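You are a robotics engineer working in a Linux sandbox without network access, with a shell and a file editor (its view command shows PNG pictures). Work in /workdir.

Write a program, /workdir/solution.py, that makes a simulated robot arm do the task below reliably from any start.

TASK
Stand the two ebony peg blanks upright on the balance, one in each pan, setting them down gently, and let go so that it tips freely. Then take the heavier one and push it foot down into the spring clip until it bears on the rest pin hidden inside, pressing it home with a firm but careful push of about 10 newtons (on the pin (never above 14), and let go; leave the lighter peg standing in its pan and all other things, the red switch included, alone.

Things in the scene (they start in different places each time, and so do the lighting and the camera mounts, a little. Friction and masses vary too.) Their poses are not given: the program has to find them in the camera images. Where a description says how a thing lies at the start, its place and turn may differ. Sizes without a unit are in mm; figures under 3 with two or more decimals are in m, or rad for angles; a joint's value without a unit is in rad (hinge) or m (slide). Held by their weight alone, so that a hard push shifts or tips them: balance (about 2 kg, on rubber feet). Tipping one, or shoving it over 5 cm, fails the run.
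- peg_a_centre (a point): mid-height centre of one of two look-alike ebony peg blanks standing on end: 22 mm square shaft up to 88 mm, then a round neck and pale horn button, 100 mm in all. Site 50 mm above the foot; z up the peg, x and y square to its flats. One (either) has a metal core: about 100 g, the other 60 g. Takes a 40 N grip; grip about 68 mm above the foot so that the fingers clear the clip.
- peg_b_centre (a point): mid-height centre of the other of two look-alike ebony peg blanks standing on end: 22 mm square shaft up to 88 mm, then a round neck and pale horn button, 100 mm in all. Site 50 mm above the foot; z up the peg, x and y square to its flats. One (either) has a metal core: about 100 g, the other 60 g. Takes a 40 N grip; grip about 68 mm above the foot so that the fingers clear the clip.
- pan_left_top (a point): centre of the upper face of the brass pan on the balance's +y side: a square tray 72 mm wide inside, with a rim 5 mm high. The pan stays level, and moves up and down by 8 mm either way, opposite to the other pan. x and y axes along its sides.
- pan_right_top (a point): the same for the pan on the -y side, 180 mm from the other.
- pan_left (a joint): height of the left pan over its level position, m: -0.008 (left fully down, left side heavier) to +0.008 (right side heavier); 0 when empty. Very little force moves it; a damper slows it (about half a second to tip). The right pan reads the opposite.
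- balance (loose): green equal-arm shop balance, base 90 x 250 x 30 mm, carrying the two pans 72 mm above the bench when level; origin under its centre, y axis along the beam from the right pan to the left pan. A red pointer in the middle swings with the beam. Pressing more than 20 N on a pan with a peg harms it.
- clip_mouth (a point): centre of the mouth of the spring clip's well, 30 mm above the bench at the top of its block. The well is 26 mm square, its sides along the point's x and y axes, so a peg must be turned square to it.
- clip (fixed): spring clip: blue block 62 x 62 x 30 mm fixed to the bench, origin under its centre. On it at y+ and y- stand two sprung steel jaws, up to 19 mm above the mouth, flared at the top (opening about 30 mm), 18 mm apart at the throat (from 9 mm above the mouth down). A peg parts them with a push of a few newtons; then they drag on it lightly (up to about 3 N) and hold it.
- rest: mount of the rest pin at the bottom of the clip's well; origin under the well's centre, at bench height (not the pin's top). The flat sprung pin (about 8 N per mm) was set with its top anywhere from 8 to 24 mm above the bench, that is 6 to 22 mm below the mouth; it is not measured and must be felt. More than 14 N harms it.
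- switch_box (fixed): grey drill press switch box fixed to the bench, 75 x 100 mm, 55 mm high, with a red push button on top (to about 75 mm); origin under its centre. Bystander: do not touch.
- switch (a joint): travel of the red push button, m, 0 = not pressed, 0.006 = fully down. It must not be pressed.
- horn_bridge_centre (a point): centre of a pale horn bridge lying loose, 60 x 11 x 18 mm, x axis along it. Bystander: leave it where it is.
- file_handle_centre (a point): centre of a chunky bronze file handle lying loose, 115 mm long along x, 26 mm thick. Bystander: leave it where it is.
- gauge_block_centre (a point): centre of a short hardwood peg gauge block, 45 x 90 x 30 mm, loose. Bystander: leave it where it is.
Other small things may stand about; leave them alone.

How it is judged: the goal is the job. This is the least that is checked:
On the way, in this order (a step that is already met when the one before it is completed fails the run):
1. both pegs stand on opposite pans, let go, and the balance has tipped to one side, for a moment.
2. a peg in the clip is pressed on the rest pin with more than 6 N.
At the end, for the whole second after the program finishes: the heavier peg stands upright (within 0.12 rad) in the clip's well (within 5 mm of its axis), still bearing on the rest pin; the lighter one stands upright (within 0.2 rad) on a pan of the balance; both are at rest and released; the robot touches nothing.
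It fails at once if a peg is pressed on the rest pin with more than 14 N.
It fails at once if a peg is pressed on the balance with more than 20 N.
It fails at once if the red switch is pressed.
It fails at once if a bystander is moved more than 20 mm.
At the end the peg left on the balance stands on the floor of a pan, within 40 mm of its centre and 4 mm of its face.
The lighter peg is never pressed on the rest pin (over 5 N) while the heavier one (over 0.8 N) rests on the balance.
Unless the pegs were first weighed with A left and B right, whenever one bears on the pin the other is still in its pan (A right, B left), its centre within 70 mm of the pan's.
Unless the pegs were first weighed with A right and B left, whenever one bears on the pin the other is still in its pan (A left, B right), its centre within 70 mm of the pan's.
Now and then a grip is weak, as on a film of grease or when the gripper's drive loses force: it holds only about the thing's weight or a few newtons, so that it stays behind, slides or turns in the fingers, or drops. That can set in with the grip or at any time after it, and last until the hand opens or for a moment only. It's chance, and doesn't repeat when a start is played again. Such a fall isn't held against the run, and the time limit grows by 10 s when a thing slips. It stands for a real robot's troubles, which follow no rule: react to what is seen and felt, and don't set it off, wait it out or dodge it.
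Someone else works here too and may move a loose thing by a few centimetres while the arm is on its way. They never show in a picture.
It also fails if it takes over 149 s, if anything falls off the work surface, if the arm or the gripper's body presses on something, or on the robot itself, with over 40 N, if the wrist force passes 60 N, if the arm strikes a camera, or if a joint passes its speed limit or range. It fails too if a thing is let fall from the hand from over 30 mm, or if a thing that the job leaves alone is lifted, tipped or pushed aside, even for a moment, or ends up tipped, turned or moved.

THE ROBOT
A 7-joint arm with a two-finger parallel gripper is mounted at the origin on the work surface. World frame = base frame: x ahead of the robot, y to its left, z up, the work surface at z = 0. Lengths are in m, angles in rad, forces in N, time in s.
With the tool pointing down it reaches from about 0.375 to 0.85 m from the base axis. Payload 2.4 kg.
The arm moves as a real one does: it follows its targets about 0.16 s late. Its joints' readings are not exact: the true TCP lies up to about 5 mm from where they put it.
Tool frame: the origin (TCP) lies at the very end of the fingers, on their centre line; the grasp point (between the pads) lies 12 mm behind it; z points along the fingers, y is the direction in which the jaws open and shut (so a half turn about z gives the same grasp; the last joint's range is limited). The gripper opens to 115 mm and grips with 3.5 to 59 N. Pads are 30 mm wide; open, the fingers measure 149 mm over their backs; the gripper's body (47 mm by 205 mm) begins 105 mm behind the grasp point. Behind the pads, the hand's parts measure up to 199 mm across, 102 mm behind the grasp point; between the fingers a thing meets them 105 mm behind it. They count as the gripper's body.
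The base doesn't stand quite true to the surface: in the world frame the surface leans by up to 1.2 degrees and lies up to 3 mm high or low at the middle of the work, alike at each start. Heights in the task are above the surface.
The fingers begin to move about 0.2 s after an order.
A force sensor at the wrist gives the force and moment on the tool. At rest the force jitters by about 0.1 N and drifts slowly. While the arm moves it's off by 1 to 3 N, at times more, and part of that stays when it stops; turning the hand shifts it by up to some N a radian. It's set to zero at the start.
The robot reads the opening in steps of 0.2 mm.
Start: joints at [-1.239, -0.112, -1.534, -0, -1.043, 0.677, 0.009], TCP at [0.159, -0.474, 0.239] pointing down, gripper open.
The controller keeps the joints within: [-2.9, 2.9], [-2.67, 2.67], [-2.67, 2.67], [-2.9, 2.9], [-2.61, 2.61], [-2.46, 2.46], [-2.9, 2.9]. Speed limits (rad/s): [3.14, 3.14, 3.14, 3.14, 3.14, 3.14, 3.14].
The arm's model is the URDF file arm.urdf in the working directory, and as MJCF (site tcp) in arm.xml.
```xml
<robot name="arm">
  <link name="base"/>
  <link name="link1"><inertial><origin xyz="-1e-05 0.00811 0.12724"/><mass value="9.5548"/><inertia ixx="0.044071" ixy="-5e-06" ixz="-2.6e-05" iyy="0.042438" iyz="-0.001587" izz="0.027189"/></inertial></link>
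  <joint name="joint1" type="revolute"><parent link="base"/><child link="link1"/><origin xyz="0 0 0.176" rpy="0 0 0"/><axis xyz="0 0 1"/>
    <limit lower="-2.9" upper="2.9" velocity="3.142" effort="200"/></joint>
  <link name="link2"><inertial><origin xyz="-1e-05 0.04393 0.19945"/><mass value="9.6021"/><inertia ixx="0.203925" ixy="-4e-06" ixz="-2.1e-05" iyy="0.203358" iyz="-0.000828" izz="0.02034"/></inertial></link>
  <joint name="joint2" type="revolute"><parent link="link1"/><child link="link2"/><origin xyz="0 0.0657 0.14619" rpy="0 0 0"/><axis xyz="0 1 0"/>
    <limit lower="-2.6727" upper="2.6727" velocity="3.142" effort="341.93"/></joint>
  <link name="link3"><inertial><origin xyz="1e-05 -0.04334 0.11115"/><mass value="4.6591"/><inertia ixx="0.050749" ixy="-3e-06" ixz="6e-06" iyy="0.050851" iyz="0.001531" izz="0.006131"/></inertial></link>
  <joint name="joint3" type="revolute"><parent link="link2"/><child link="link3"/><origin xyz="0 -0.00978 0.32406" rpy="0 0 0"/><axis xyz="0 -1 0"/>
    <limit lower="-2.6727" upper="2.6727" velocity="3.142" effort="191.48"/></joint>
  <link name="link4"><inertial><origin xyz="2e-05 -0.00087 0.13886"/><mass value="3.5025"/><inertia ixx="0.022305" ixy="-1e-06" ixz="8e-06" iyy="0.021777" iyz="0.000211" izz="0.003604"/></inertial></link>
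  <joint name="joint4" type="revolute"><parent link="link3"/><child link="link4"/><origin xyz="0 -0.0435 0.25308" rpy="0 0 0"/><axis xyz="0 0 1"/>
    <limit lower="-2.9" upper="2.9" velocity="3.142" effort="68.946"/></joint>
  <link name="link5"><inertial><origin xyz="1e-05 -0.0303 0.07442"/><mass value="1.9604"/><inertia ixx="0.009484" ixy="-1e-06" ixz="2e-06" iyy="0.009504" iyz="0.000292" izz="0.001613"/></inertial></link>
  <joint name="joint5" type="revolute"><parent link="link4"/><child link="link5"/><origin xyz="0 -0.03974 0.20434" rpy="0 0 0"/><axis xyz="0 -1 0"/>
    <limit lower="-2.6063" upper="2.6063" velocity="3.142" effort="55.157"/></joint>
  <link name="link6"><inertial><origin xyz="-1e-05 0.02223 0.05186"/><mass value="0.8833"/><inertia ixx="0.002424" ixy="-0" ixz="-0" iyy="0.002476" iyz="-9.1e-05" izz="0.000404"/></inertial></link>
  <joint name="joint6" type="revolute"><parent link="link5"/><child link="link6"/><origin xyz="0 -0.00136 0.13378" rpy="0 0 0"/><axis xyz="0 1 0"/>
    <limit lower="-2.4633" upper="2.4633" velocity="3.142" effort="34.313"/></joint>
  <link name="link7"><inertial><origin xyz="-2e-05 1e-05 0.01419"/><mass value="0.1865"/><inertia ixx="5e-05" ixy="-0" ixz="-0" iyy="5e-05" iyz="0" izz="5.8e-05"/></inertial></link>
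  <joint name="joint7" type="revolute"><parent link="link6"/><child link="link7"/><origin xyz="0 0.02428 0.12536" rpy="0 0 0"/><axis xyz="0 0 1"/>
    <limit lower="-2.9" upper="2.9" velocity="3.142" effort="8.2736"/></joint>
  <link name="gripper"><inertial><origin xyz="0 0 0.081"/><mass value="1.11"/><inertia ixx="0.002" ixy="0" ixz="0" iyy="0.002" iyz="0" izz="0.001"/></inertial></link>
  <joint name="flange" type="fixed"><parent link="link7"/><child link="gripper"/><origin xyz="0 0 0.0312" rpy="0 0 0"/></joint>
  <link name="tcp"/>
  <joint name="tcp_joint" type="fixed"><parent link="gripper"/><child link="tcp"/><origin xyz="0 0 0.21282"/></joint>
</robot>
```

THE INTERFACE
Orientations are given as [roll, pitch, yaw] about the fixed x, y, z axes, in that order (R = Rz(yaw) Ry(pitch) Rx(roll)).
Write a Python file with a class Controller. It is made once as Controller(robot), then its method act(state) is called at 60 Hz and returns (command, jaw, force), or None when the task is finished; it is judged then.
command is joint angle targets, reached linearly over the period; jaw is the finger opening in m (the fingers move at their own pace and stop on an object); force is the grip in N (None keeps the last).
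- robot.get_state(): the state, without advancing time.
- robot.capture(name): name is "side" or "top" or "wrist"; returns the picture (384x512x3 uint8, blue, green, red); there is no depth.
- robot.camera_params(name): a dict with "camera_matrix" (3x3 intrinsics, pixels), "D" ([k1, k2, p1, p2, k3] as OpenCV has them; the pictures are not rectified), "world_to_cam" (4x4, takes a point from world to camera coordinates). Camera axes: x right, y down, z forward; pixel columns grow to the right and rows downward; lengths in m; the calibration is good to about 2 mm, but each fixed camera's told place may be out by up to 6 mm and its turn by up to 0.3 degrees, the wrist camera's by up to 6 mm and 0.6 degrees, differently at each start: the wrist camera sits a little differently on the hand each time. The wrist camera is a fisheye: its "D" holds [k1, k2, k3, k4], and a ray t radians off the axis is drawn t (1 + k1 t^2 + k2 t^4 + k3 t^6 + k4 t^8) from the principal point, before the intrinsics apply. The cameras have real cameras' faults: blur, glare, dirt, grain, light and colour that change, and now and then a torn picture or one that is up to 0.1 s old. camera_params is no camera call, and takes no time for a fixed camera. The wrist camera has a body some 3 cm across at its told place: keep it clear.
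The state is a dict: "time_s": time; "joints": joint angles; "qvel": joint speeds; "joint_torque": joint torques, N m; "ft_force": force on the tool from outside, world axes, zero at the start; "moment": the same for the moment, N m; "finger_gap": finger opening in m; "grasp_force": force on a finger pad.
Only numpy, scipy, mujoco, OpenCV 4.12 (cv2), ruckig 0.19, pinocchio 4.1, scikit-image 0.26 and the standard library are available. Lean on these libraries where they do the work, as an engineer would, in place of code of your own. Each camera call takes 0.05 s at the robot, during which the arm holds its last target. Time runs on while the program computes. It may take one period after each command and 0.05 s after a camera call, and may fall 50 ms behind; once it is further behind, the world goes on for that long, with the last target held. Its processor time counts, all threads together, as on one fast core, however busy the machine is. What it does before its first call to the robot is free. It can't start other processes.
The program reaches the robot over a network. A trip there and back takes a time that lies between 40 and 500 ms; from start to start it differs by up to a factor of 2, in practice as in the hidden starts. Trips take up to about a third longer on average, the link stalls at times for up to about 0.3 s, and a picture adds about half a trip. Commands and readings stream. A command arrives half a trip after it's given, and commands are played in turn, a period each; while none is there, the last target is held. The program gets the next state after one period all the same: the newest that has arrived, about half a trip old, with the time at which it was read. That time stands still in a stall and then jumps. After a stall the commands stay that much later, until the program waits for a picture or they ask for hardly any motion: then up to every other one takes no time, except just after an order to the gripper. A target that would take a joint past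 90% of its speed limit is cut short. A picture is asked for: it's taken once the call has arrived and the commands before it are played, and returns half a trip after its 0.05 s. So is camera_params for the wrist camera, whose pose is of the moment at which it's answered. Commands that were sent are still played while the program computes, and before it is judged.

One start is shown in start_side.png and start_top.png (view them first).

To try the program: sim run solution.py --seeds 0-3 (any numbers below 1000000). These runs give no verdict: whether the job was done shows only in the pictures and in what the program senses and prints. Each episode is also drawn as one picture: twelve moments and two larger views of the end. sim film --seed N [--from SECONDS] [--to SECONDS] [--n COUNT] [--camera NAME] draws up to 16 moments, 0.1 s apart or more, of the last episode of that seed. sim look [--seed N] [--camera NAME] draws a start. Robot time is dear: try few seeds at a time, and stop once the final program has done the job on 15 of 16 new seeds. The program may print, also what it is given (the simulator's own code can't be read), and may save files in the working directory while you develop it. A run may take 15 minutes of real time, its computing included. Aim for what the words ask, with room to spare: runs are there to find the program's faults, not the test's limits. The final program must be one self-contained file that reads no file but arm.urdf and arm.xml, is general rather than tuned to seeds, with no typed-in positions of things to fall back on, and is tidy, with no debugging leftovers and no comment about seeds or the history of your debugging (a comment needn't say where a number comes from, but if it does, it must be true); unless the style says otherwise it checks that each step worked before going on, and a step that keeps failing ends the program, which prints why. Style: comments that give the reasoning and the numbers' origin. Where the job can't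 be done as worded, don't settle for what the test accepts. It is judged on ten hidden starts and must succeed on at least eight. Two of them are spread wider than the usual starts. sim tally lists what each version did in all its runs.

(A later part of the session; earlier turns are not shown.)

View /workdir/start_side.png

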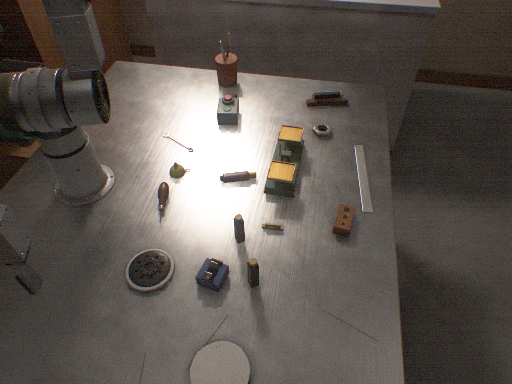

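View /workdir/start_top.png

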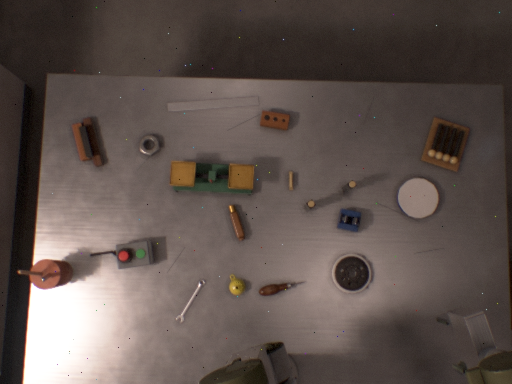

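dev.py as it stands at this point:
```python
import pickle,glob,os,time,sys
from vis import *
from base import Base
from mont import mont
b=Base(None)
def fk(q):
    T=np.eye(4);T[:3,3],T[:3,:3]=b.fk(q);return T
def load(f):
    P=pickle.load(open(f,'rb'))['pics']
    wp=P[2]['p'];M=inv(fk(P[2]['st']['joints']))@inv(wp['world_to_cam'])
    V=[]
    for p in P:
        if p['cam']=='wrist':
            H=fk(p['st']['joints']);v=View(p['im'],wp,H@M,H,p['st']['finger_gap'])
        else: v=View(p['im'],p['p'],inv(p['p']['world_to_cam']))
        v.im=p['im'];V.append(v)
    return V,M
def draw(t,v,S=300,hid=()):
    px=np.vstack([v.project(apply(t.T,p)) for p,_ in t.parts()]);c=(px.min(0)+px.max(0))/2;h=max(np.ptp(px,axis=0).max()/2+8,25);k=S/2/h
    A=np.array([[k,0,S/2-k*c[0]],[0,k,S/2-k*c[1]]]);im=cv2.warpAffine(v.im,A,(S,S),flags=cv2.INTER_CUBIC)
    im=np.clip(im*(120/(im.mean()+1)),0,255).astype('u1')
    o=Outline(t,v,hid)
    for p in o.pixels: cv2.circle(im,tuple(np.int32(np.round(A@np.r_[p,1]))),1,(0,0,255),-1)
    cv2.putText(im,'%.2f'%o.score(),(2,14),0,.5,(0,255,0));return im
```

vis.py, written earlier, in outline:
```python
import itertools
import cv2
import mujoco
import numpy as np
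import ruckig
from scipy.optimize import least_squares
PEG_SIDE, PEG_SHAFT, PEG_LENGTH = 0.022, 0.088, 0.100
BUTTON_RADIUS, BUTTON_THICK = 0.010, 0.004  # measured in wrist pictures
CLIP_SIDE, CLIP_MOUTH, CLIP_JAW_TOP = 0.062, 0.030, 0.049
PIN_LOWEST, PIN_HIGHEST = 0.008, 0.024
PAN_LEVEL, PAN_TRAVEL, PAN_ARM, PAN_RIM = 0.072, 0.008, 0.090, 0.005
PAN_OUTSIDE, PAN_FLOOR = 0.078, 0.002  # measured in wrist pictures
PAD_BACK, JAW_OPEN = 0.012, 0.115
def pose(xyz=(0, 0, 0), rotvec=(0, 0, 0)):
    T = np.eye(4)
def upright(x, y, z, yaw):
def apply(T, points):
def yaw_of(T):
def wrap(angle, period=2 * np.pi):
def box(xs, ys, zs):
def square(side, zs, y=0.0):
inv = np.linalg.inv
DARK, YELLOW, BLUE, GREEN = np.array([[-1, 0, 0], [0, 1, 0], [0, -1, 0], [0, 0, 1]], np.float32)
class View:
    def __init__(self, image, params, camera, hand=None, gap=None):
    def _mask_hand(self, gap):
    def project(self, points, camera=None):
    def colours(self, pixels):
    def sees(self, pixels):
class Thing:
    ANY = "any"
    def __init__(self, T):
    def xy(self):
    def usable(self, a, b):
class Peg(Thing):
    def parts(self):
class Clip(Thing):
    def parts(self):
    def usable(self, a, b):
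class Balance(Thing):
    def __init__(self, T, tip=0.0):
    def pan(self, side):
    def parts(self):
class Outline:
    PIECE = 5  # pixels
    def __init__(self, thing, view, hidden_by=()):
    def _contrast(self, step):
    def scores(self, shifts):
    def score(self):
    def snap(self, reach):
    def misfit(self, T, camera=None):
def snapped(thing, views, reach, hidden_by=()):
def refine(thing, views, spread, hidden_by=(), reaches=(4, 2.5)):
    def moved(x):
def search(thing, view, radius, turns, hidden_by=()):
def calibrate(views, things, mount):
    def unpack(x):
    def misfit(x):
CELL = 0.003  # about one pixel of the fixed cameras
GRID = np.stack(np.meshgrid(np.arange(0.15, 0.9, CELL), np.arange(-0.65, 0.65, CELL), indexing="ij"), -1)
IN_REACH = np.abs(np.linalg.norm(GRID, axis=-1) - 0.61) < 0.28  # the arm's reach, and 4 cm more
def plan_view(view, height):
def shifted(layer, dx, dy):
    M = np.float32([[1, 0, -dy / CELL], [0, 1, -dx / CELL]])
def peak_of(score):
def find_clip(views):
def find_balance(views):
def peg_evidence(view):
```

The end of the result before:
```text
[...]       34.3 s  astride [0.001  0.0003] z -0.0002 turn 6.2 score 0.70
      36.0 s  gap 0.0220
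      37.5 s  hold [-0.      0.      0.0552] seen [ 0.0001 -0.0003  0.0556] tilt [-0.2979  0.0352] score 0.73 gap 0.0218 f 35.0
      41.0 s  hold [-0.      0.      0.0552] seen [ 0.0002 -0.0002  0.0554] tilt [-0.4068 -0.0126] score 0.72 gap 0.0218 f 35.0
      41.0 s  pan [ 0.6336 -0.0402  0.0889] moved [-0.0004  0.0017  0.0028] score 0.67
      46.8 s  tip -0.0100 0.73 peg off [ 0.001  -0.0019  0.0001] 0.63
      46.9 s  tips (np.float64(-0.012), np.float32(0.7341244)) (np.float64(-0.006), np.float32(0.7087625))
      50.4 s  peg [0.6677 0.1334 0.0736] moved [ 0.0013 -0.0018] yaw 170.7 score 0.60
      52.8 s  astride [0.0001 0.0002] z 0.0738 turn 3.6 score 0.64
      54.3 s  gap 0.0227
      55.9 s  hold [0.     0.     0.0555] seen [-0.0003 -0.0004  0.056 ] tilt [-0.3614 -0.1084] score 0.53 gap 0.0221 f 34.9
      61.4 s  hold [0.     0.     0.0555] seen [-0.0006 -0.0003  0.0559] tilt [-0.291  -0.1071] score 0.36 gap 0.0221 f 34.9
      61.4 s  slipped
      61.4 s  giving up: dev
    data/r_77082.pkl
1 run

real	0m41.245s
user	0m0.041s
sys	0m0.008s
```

```bash
cd /workdir; cat >> dev.py <<'E'
def run(s):
    d=pickle.load(open(f'data/s{s}.pkl','rb'));V=[];L=d['pics'][-1]
    for p in d['pics']:
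        if p['cam']=='wrist':
            H=inv(L['bench'])@fk(p['st']['joints']);v=View(p['im'],p['p'],H@L['mount'],H,p['st']['finger_gap'])
        else: v=View(p['im'],p['p'],inv(p['p']['world_to_cam']@L['bench']))
        v.im=p['im'];v.t=p['st']['time_s'];t=p['things'];v.name=p['cam']
        if t: v.clip=Clip(t['clip']);v.bal=Balance(*t['bal']);v.pegs=[Peg(T) for T in t['pegs']]
        V.append(v)
    return d,V
def plot(t,series,W=1500,H=190):
    out=[]
    for name,ys in series:
        im=np.full((H,W,3),255,'u1');ys=np.atleast_2d(np.array(ys).T);lo,hi=ys.min(),ys.max()+1e-9
        X=lambda t:50+(t-t0)/(t1-t0)*(W-60);t0,t1=t[0],t[-1];Y=lambda y:H-15-(y-lo)/(hi-lo)*(H-25)
        for y in np.linspace(lo,hi,6):cv2.line(im,(50,int(Y(y))),(W,int(Y(y))),(220,)*3);cv2.putText(im,'%.1f'%y,(0,int(Y(y))+4),0,.4,(0,0,0))
        for x in np.arange(np.ceil(t0),t1,max(1,round((t1-t0)/25))):cv2.line(im,(int(X(x)),0),(int(X(x)),H),(220,)*3);cv2.putText(im,'%d'%x,(int(X(x)),H-2),0,.4,(0,0,0))
        for y,c in zip(ys,[(0,0,220),(0,150,0),(220,0,0)]):cv2.polylines(im,[np.int32(np.c_[X(t),Y(y)])],False,c)
        cv2.putText(im,name,(60,15),0,.5,(0,0,0));out.append(im)
    return np.vstack(out)
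E
cat > show.py <<'E'
from dev import *
d,V=run(sys.argv[1]);a,z=float(sys.argv[2]),float(sys.argv[3]);ims=[]
for v in V:
    if not a<=v.t<=z: continue
    im=v.im[60:340,96:436];im=cv2.resize(im,None,fx=1.5,fy=1.5,interpolation=cv2.INTER_CUBIC);im=np.clip(im*(120/im.mean()),0,255).astype('u1')
    if hasattr(v,'clip'):
      for t in [v.clip,v.bal]+v.pegs:
        for p in Outline(t,v).pixels: cv2.circle(im,tuple(np.int32(np.round((p-(96,60)+.5)*1.5-.5))),0,(0,0,255),-1)
    cv2.putText(im,'%.1f'%v.t,(2,14),0,.5,(0,255,0));ims.append(im)
if ims:mont(ims,3 if len(ims)<10 else 4)
L=[l for l in d['log'] if a<=l[0]['time_s']<=z];t=np.array([l[0]['time_s'] for l in L]);F=np.array([l[0]['ft_force'] for l in L])
cv2.imwrite('m2.png',plot(t,[('z cmd/meas',[(l[1][2]*1e3,l[2][2]*1e3) for l in L]),('err',np.clip([(l[2]-l[1][:3])*1e3 for l in L],-3,3)),('fz',F[:,2]),('fxy',F[:,:2]-F[0,:2]),('gap,grip',[(min(60,l[0]['finger_gap']*1e3),l[0]['grasp_force']) for l in L])]))
E
python3 show.py 0 11 70
```

View /workdir/m.png

View /workdir/m2.png

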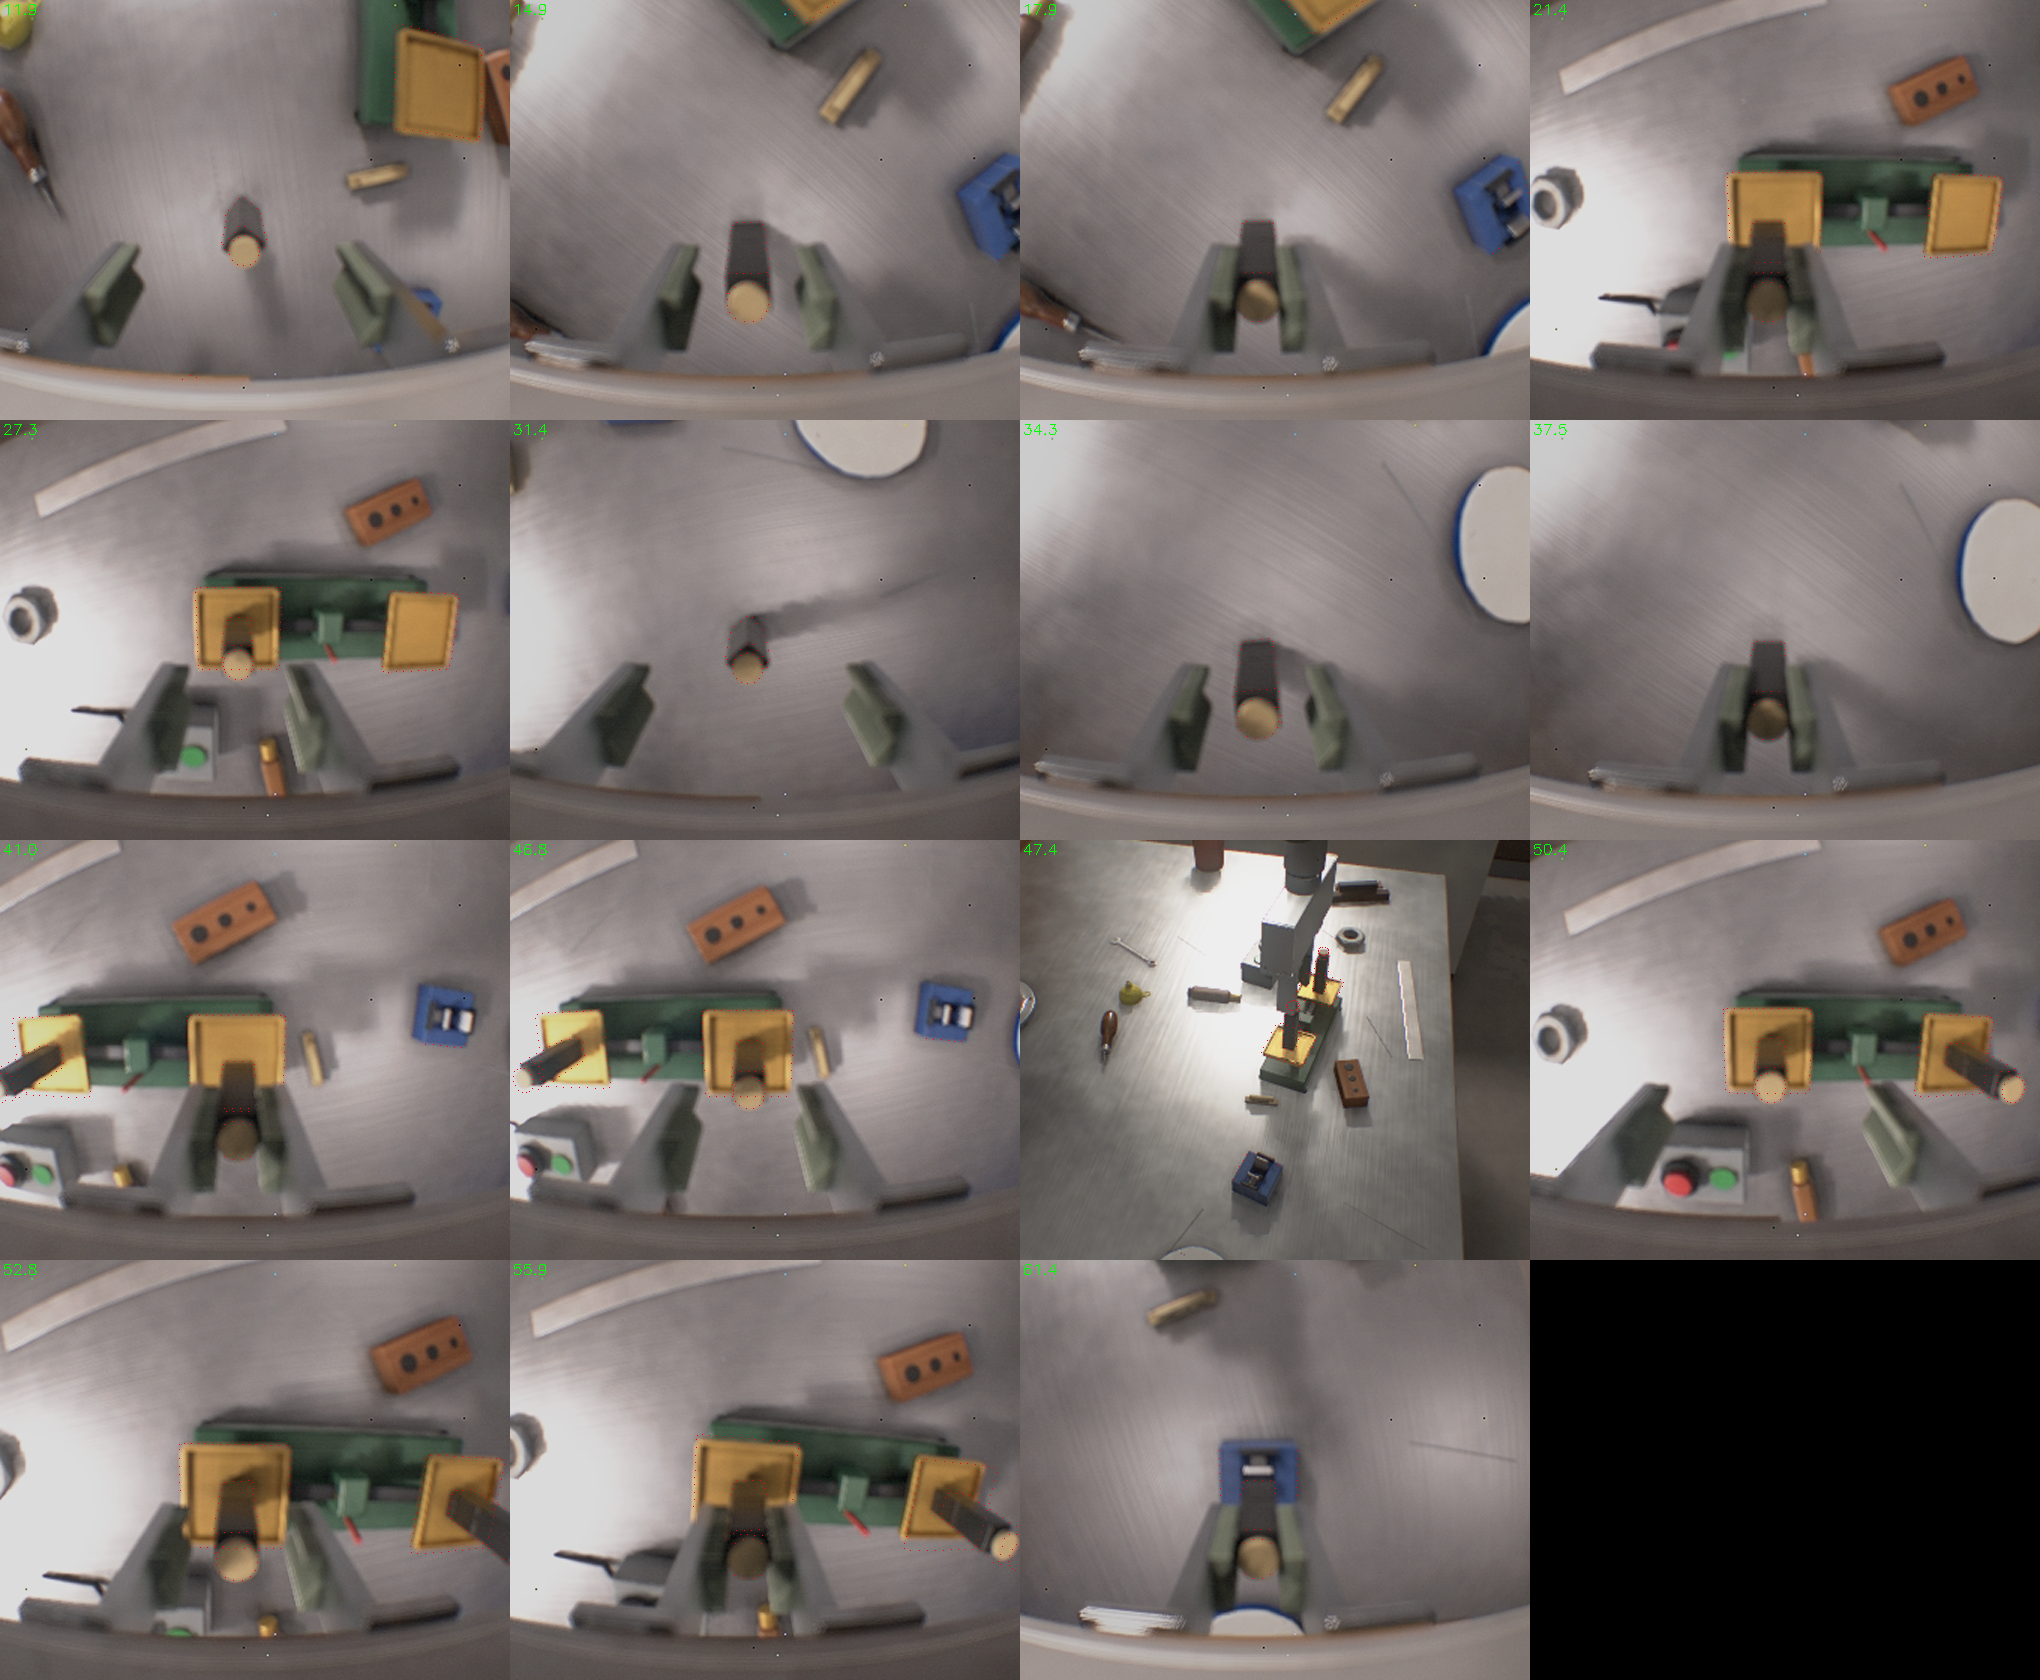

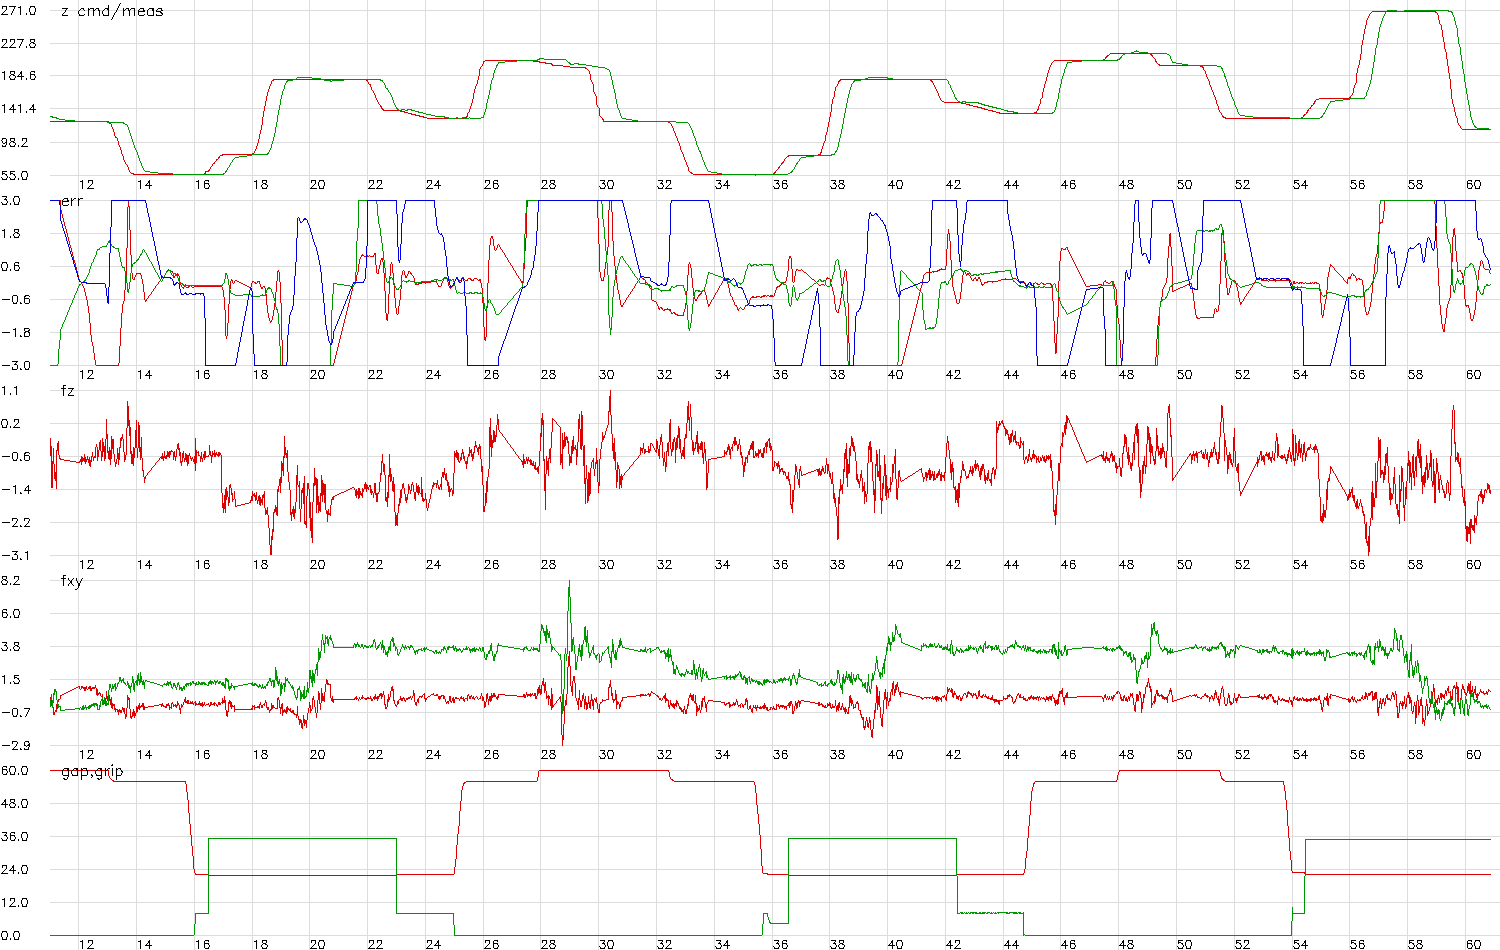

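```bash
cd /workdir; cat > t.py <<'E'
from dev import *
import vis
np.set_printoptions(precision=2)
d,V=run(0)
sel=[v for v in V if v.name=='wrist' and round(v.t) in (21,27,41,47,50)]
for size in [.078,.079,.08,.081]:
  for fl in [.001,.003]:
    vis.PAN_OUTSIDE=size;vis.PAN_FLOOR=fl;r=[]
    for v in sel:
        B=Balance(v.bal.T.copy(),v.bal.tip);refine(B,[v],(.01,.01,.01,.02,.005,.05),v.pegs,(4,3,2.5))
        r.append((B.T[2,3]*1e3,np.degrees(B.T[2,1]),np.mean(snapped(B,[v],2.5,v.pegs)[0].misfit(B.T)**2)))
    B=Balance(v.bal.T.copy(),v.bal.tip);refine(B,sel[1:],(.01,.01,.01,.02,.005,.05),v.pegs,(4,3,2.5))
    print(size,fl,*np.array(r).T,'multi',B.T[2,3]*1e3,np.degrees(B.T[2,1]))
ims=[draw(B,v,700,v.pegs) for v in sel[1:]]
mont(ims,2)
W=[v for v in V if v.name=='wrist'];g=lambda *ts:[v for v in W if round(v.t) in ts]
for vs,i in [(g(12,15),0),(g(31,34),1),(g(27,47,50),0),(g(47,50),1),(g(50,53),0),(g(15),0),(g(34),1),(g(53),0)]:
    p=Peg(vs[-1].pegs[i].T.copy());s=refine(p,vs,(.005,.005,.01,.005,.005,.2),(),(5,4,2.5));print([v.t for v in vs],p.T[:3,3]*1e3,s)
for l in d['log']:
    if 43.5<l[0]['time_s']<44.1: print(l[0]['time_s'],l[2][2]*1e3-55.2,l[0]['ft_force'][2])
E
python3 t.py
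```

View /workdir/m.png

```text
0.078 0.001 [8.79 8.35 9.58 8.34 6.19] [0.96 0.93 1.14 1.41 1.02] [0.43 0.5  0.23 0.37 0.55] multi 8.72900515529049 1.1226187899606814
0.078 0.003 [ 8.69  7.98 10.49  9.58  5.38] [0.89 0.74 1.57 1.71 0.8 ] [0.63 0.64 0.24 0.4  0.7 ] multi 9.943486496063882 1.6408367214237207
0.079 0.001 [6.55 5.87 8.39 7.34 2.75] [ 0.23 -0.09  2.13  2.53 -0.05] [0.53 0.65 0.27 0.36 0.4 ] multi 9.015102446363533 1.6991083948154084
0.079 0.003 [6.05 4.97 9.32 8.69 2.58] [ 0.14 -0.48  2.68  2.84 -0.15] [0.41 0.33 0.26 0.4  0.4 ] multi 9.358726040647838 2.0325474166187076
0.08 0.001 [3.6  3.03 7.31 6.83 0.67] [-0.62 -1.3   3.21  3.58 -0.87] [0.21 0.2  0.3  0.41 0.35] multi 8.753737432924698 2.2847239493833555
0.08 0.003 [3.64 3.13 8.41 8.19 0.68] [-0.66 -1.27  3.52  3.63 -0.89] [0.16 0.23 0.31 0.31 0.25] multi -1.9703025186553895 -0.37162661106884637
0.081 0.001 [ 1.59  1.12  6.1   6.8  -1.06] [-1.34 -2.11  4.12  4.19 -1.67] [0.16 0.21 0.36 0.36 0.24] multi -5.2033871430283085 0.40738247836490993
0.081 0.003 [ 1.51  1.07  7.3   7.84 -1.02] [-1.36 -2.03  4.54  4.47 -1.75] [0.17 0.24 0.36 0.33 0.23] multi -7.522209098969324 0.025614319315062507
[11.9167, 14.8583] [ 468.73 -131.32    1.77] 0.721139
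[31.3583, 34.3333] [ 377.73 -325.62   -2.01] 0.6943436
[27.275, 46.7917, 50.4083] [669.2  133.23  76.89] 0.60239756
[46.7917, 50.4083] [634.85 -41.48  88.59] 0.7256407
[50.4083, 52.7583] [668.62 133.16  75.4 ] 0.648919
[14.8583] [ 469.02 -131.54    2.27] 0.71908534
[34.3333] [ 378.85 -325.72   -0.27] 0.6977022
[52.7583] [668.98 133.08  76.02] 0.6161098
43.5083 90.00695517188667 -1.1161408314387053
43.55 89.60245990157624 -1.2223612840287674
43.575 89.34633082265522 -1.1740039813471184
43.5917 89.17635491538407 -1.3128298617316823
43.6083 89.01129676293674 -1.03900735740825
43.6167 88.92561061619851 -0.9989974756346706
43.625 88.84102895005391 -1.0196986373818284
43.6417 88.67619169188735 -0.8794812996879064
43.6583 88.51676772291374 -0.860704192429197
43.6833 88.25707930100846 -0.9563547356342439
43.7 88.09563071978378 -0.9688901173352369
43.7167 87.93430211354608 -1.1337248235974853
43.725 87.84969822132284 -0.9828906856008822
43.7417 87.67997608600207 -0.9306091794857433
43.7583 87.52357919935874 -0.8685990635496085
43.7667 87.43371364623964 -0.40523313964957186
43.775 87.36683245956503 0.2761539185434735
43.7917 87.2437959038934 0.002041789138690589
43.8083 87.1466029629686 0.08036041456379144
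43.8333 86.9929690146274 0.21914653329698747
43.85 86.874484077167 0.08458446714435695
43.8667 86.75876954260322 0.2934037322404572
43.875 86.67766842688259 0.19131172123859796
43.875 86.67766842688259 0.19131172123859796
43.875 86.67766842688259 0.19131172123859796
43.875 86.67766842688259 0.19131172123859796
43.875 86.67766842688259 0.19131172123859796
43.875 86.67766842688259 0.19131172123859796
43.9917 85.40748642939734 0.30947100695393936
44.0083 85.21817782044319 0.171902347529785
44.025 85.03416428286376 0.24155478411422582
44.0583 84.67198601008822 0.10365597326742412
44.075 84.49041679328774 0.11748363142388282
44.075 84.49041679328774 0.11748363142388282
44.0917 84.30131899329676 -0.06902971426985055
```

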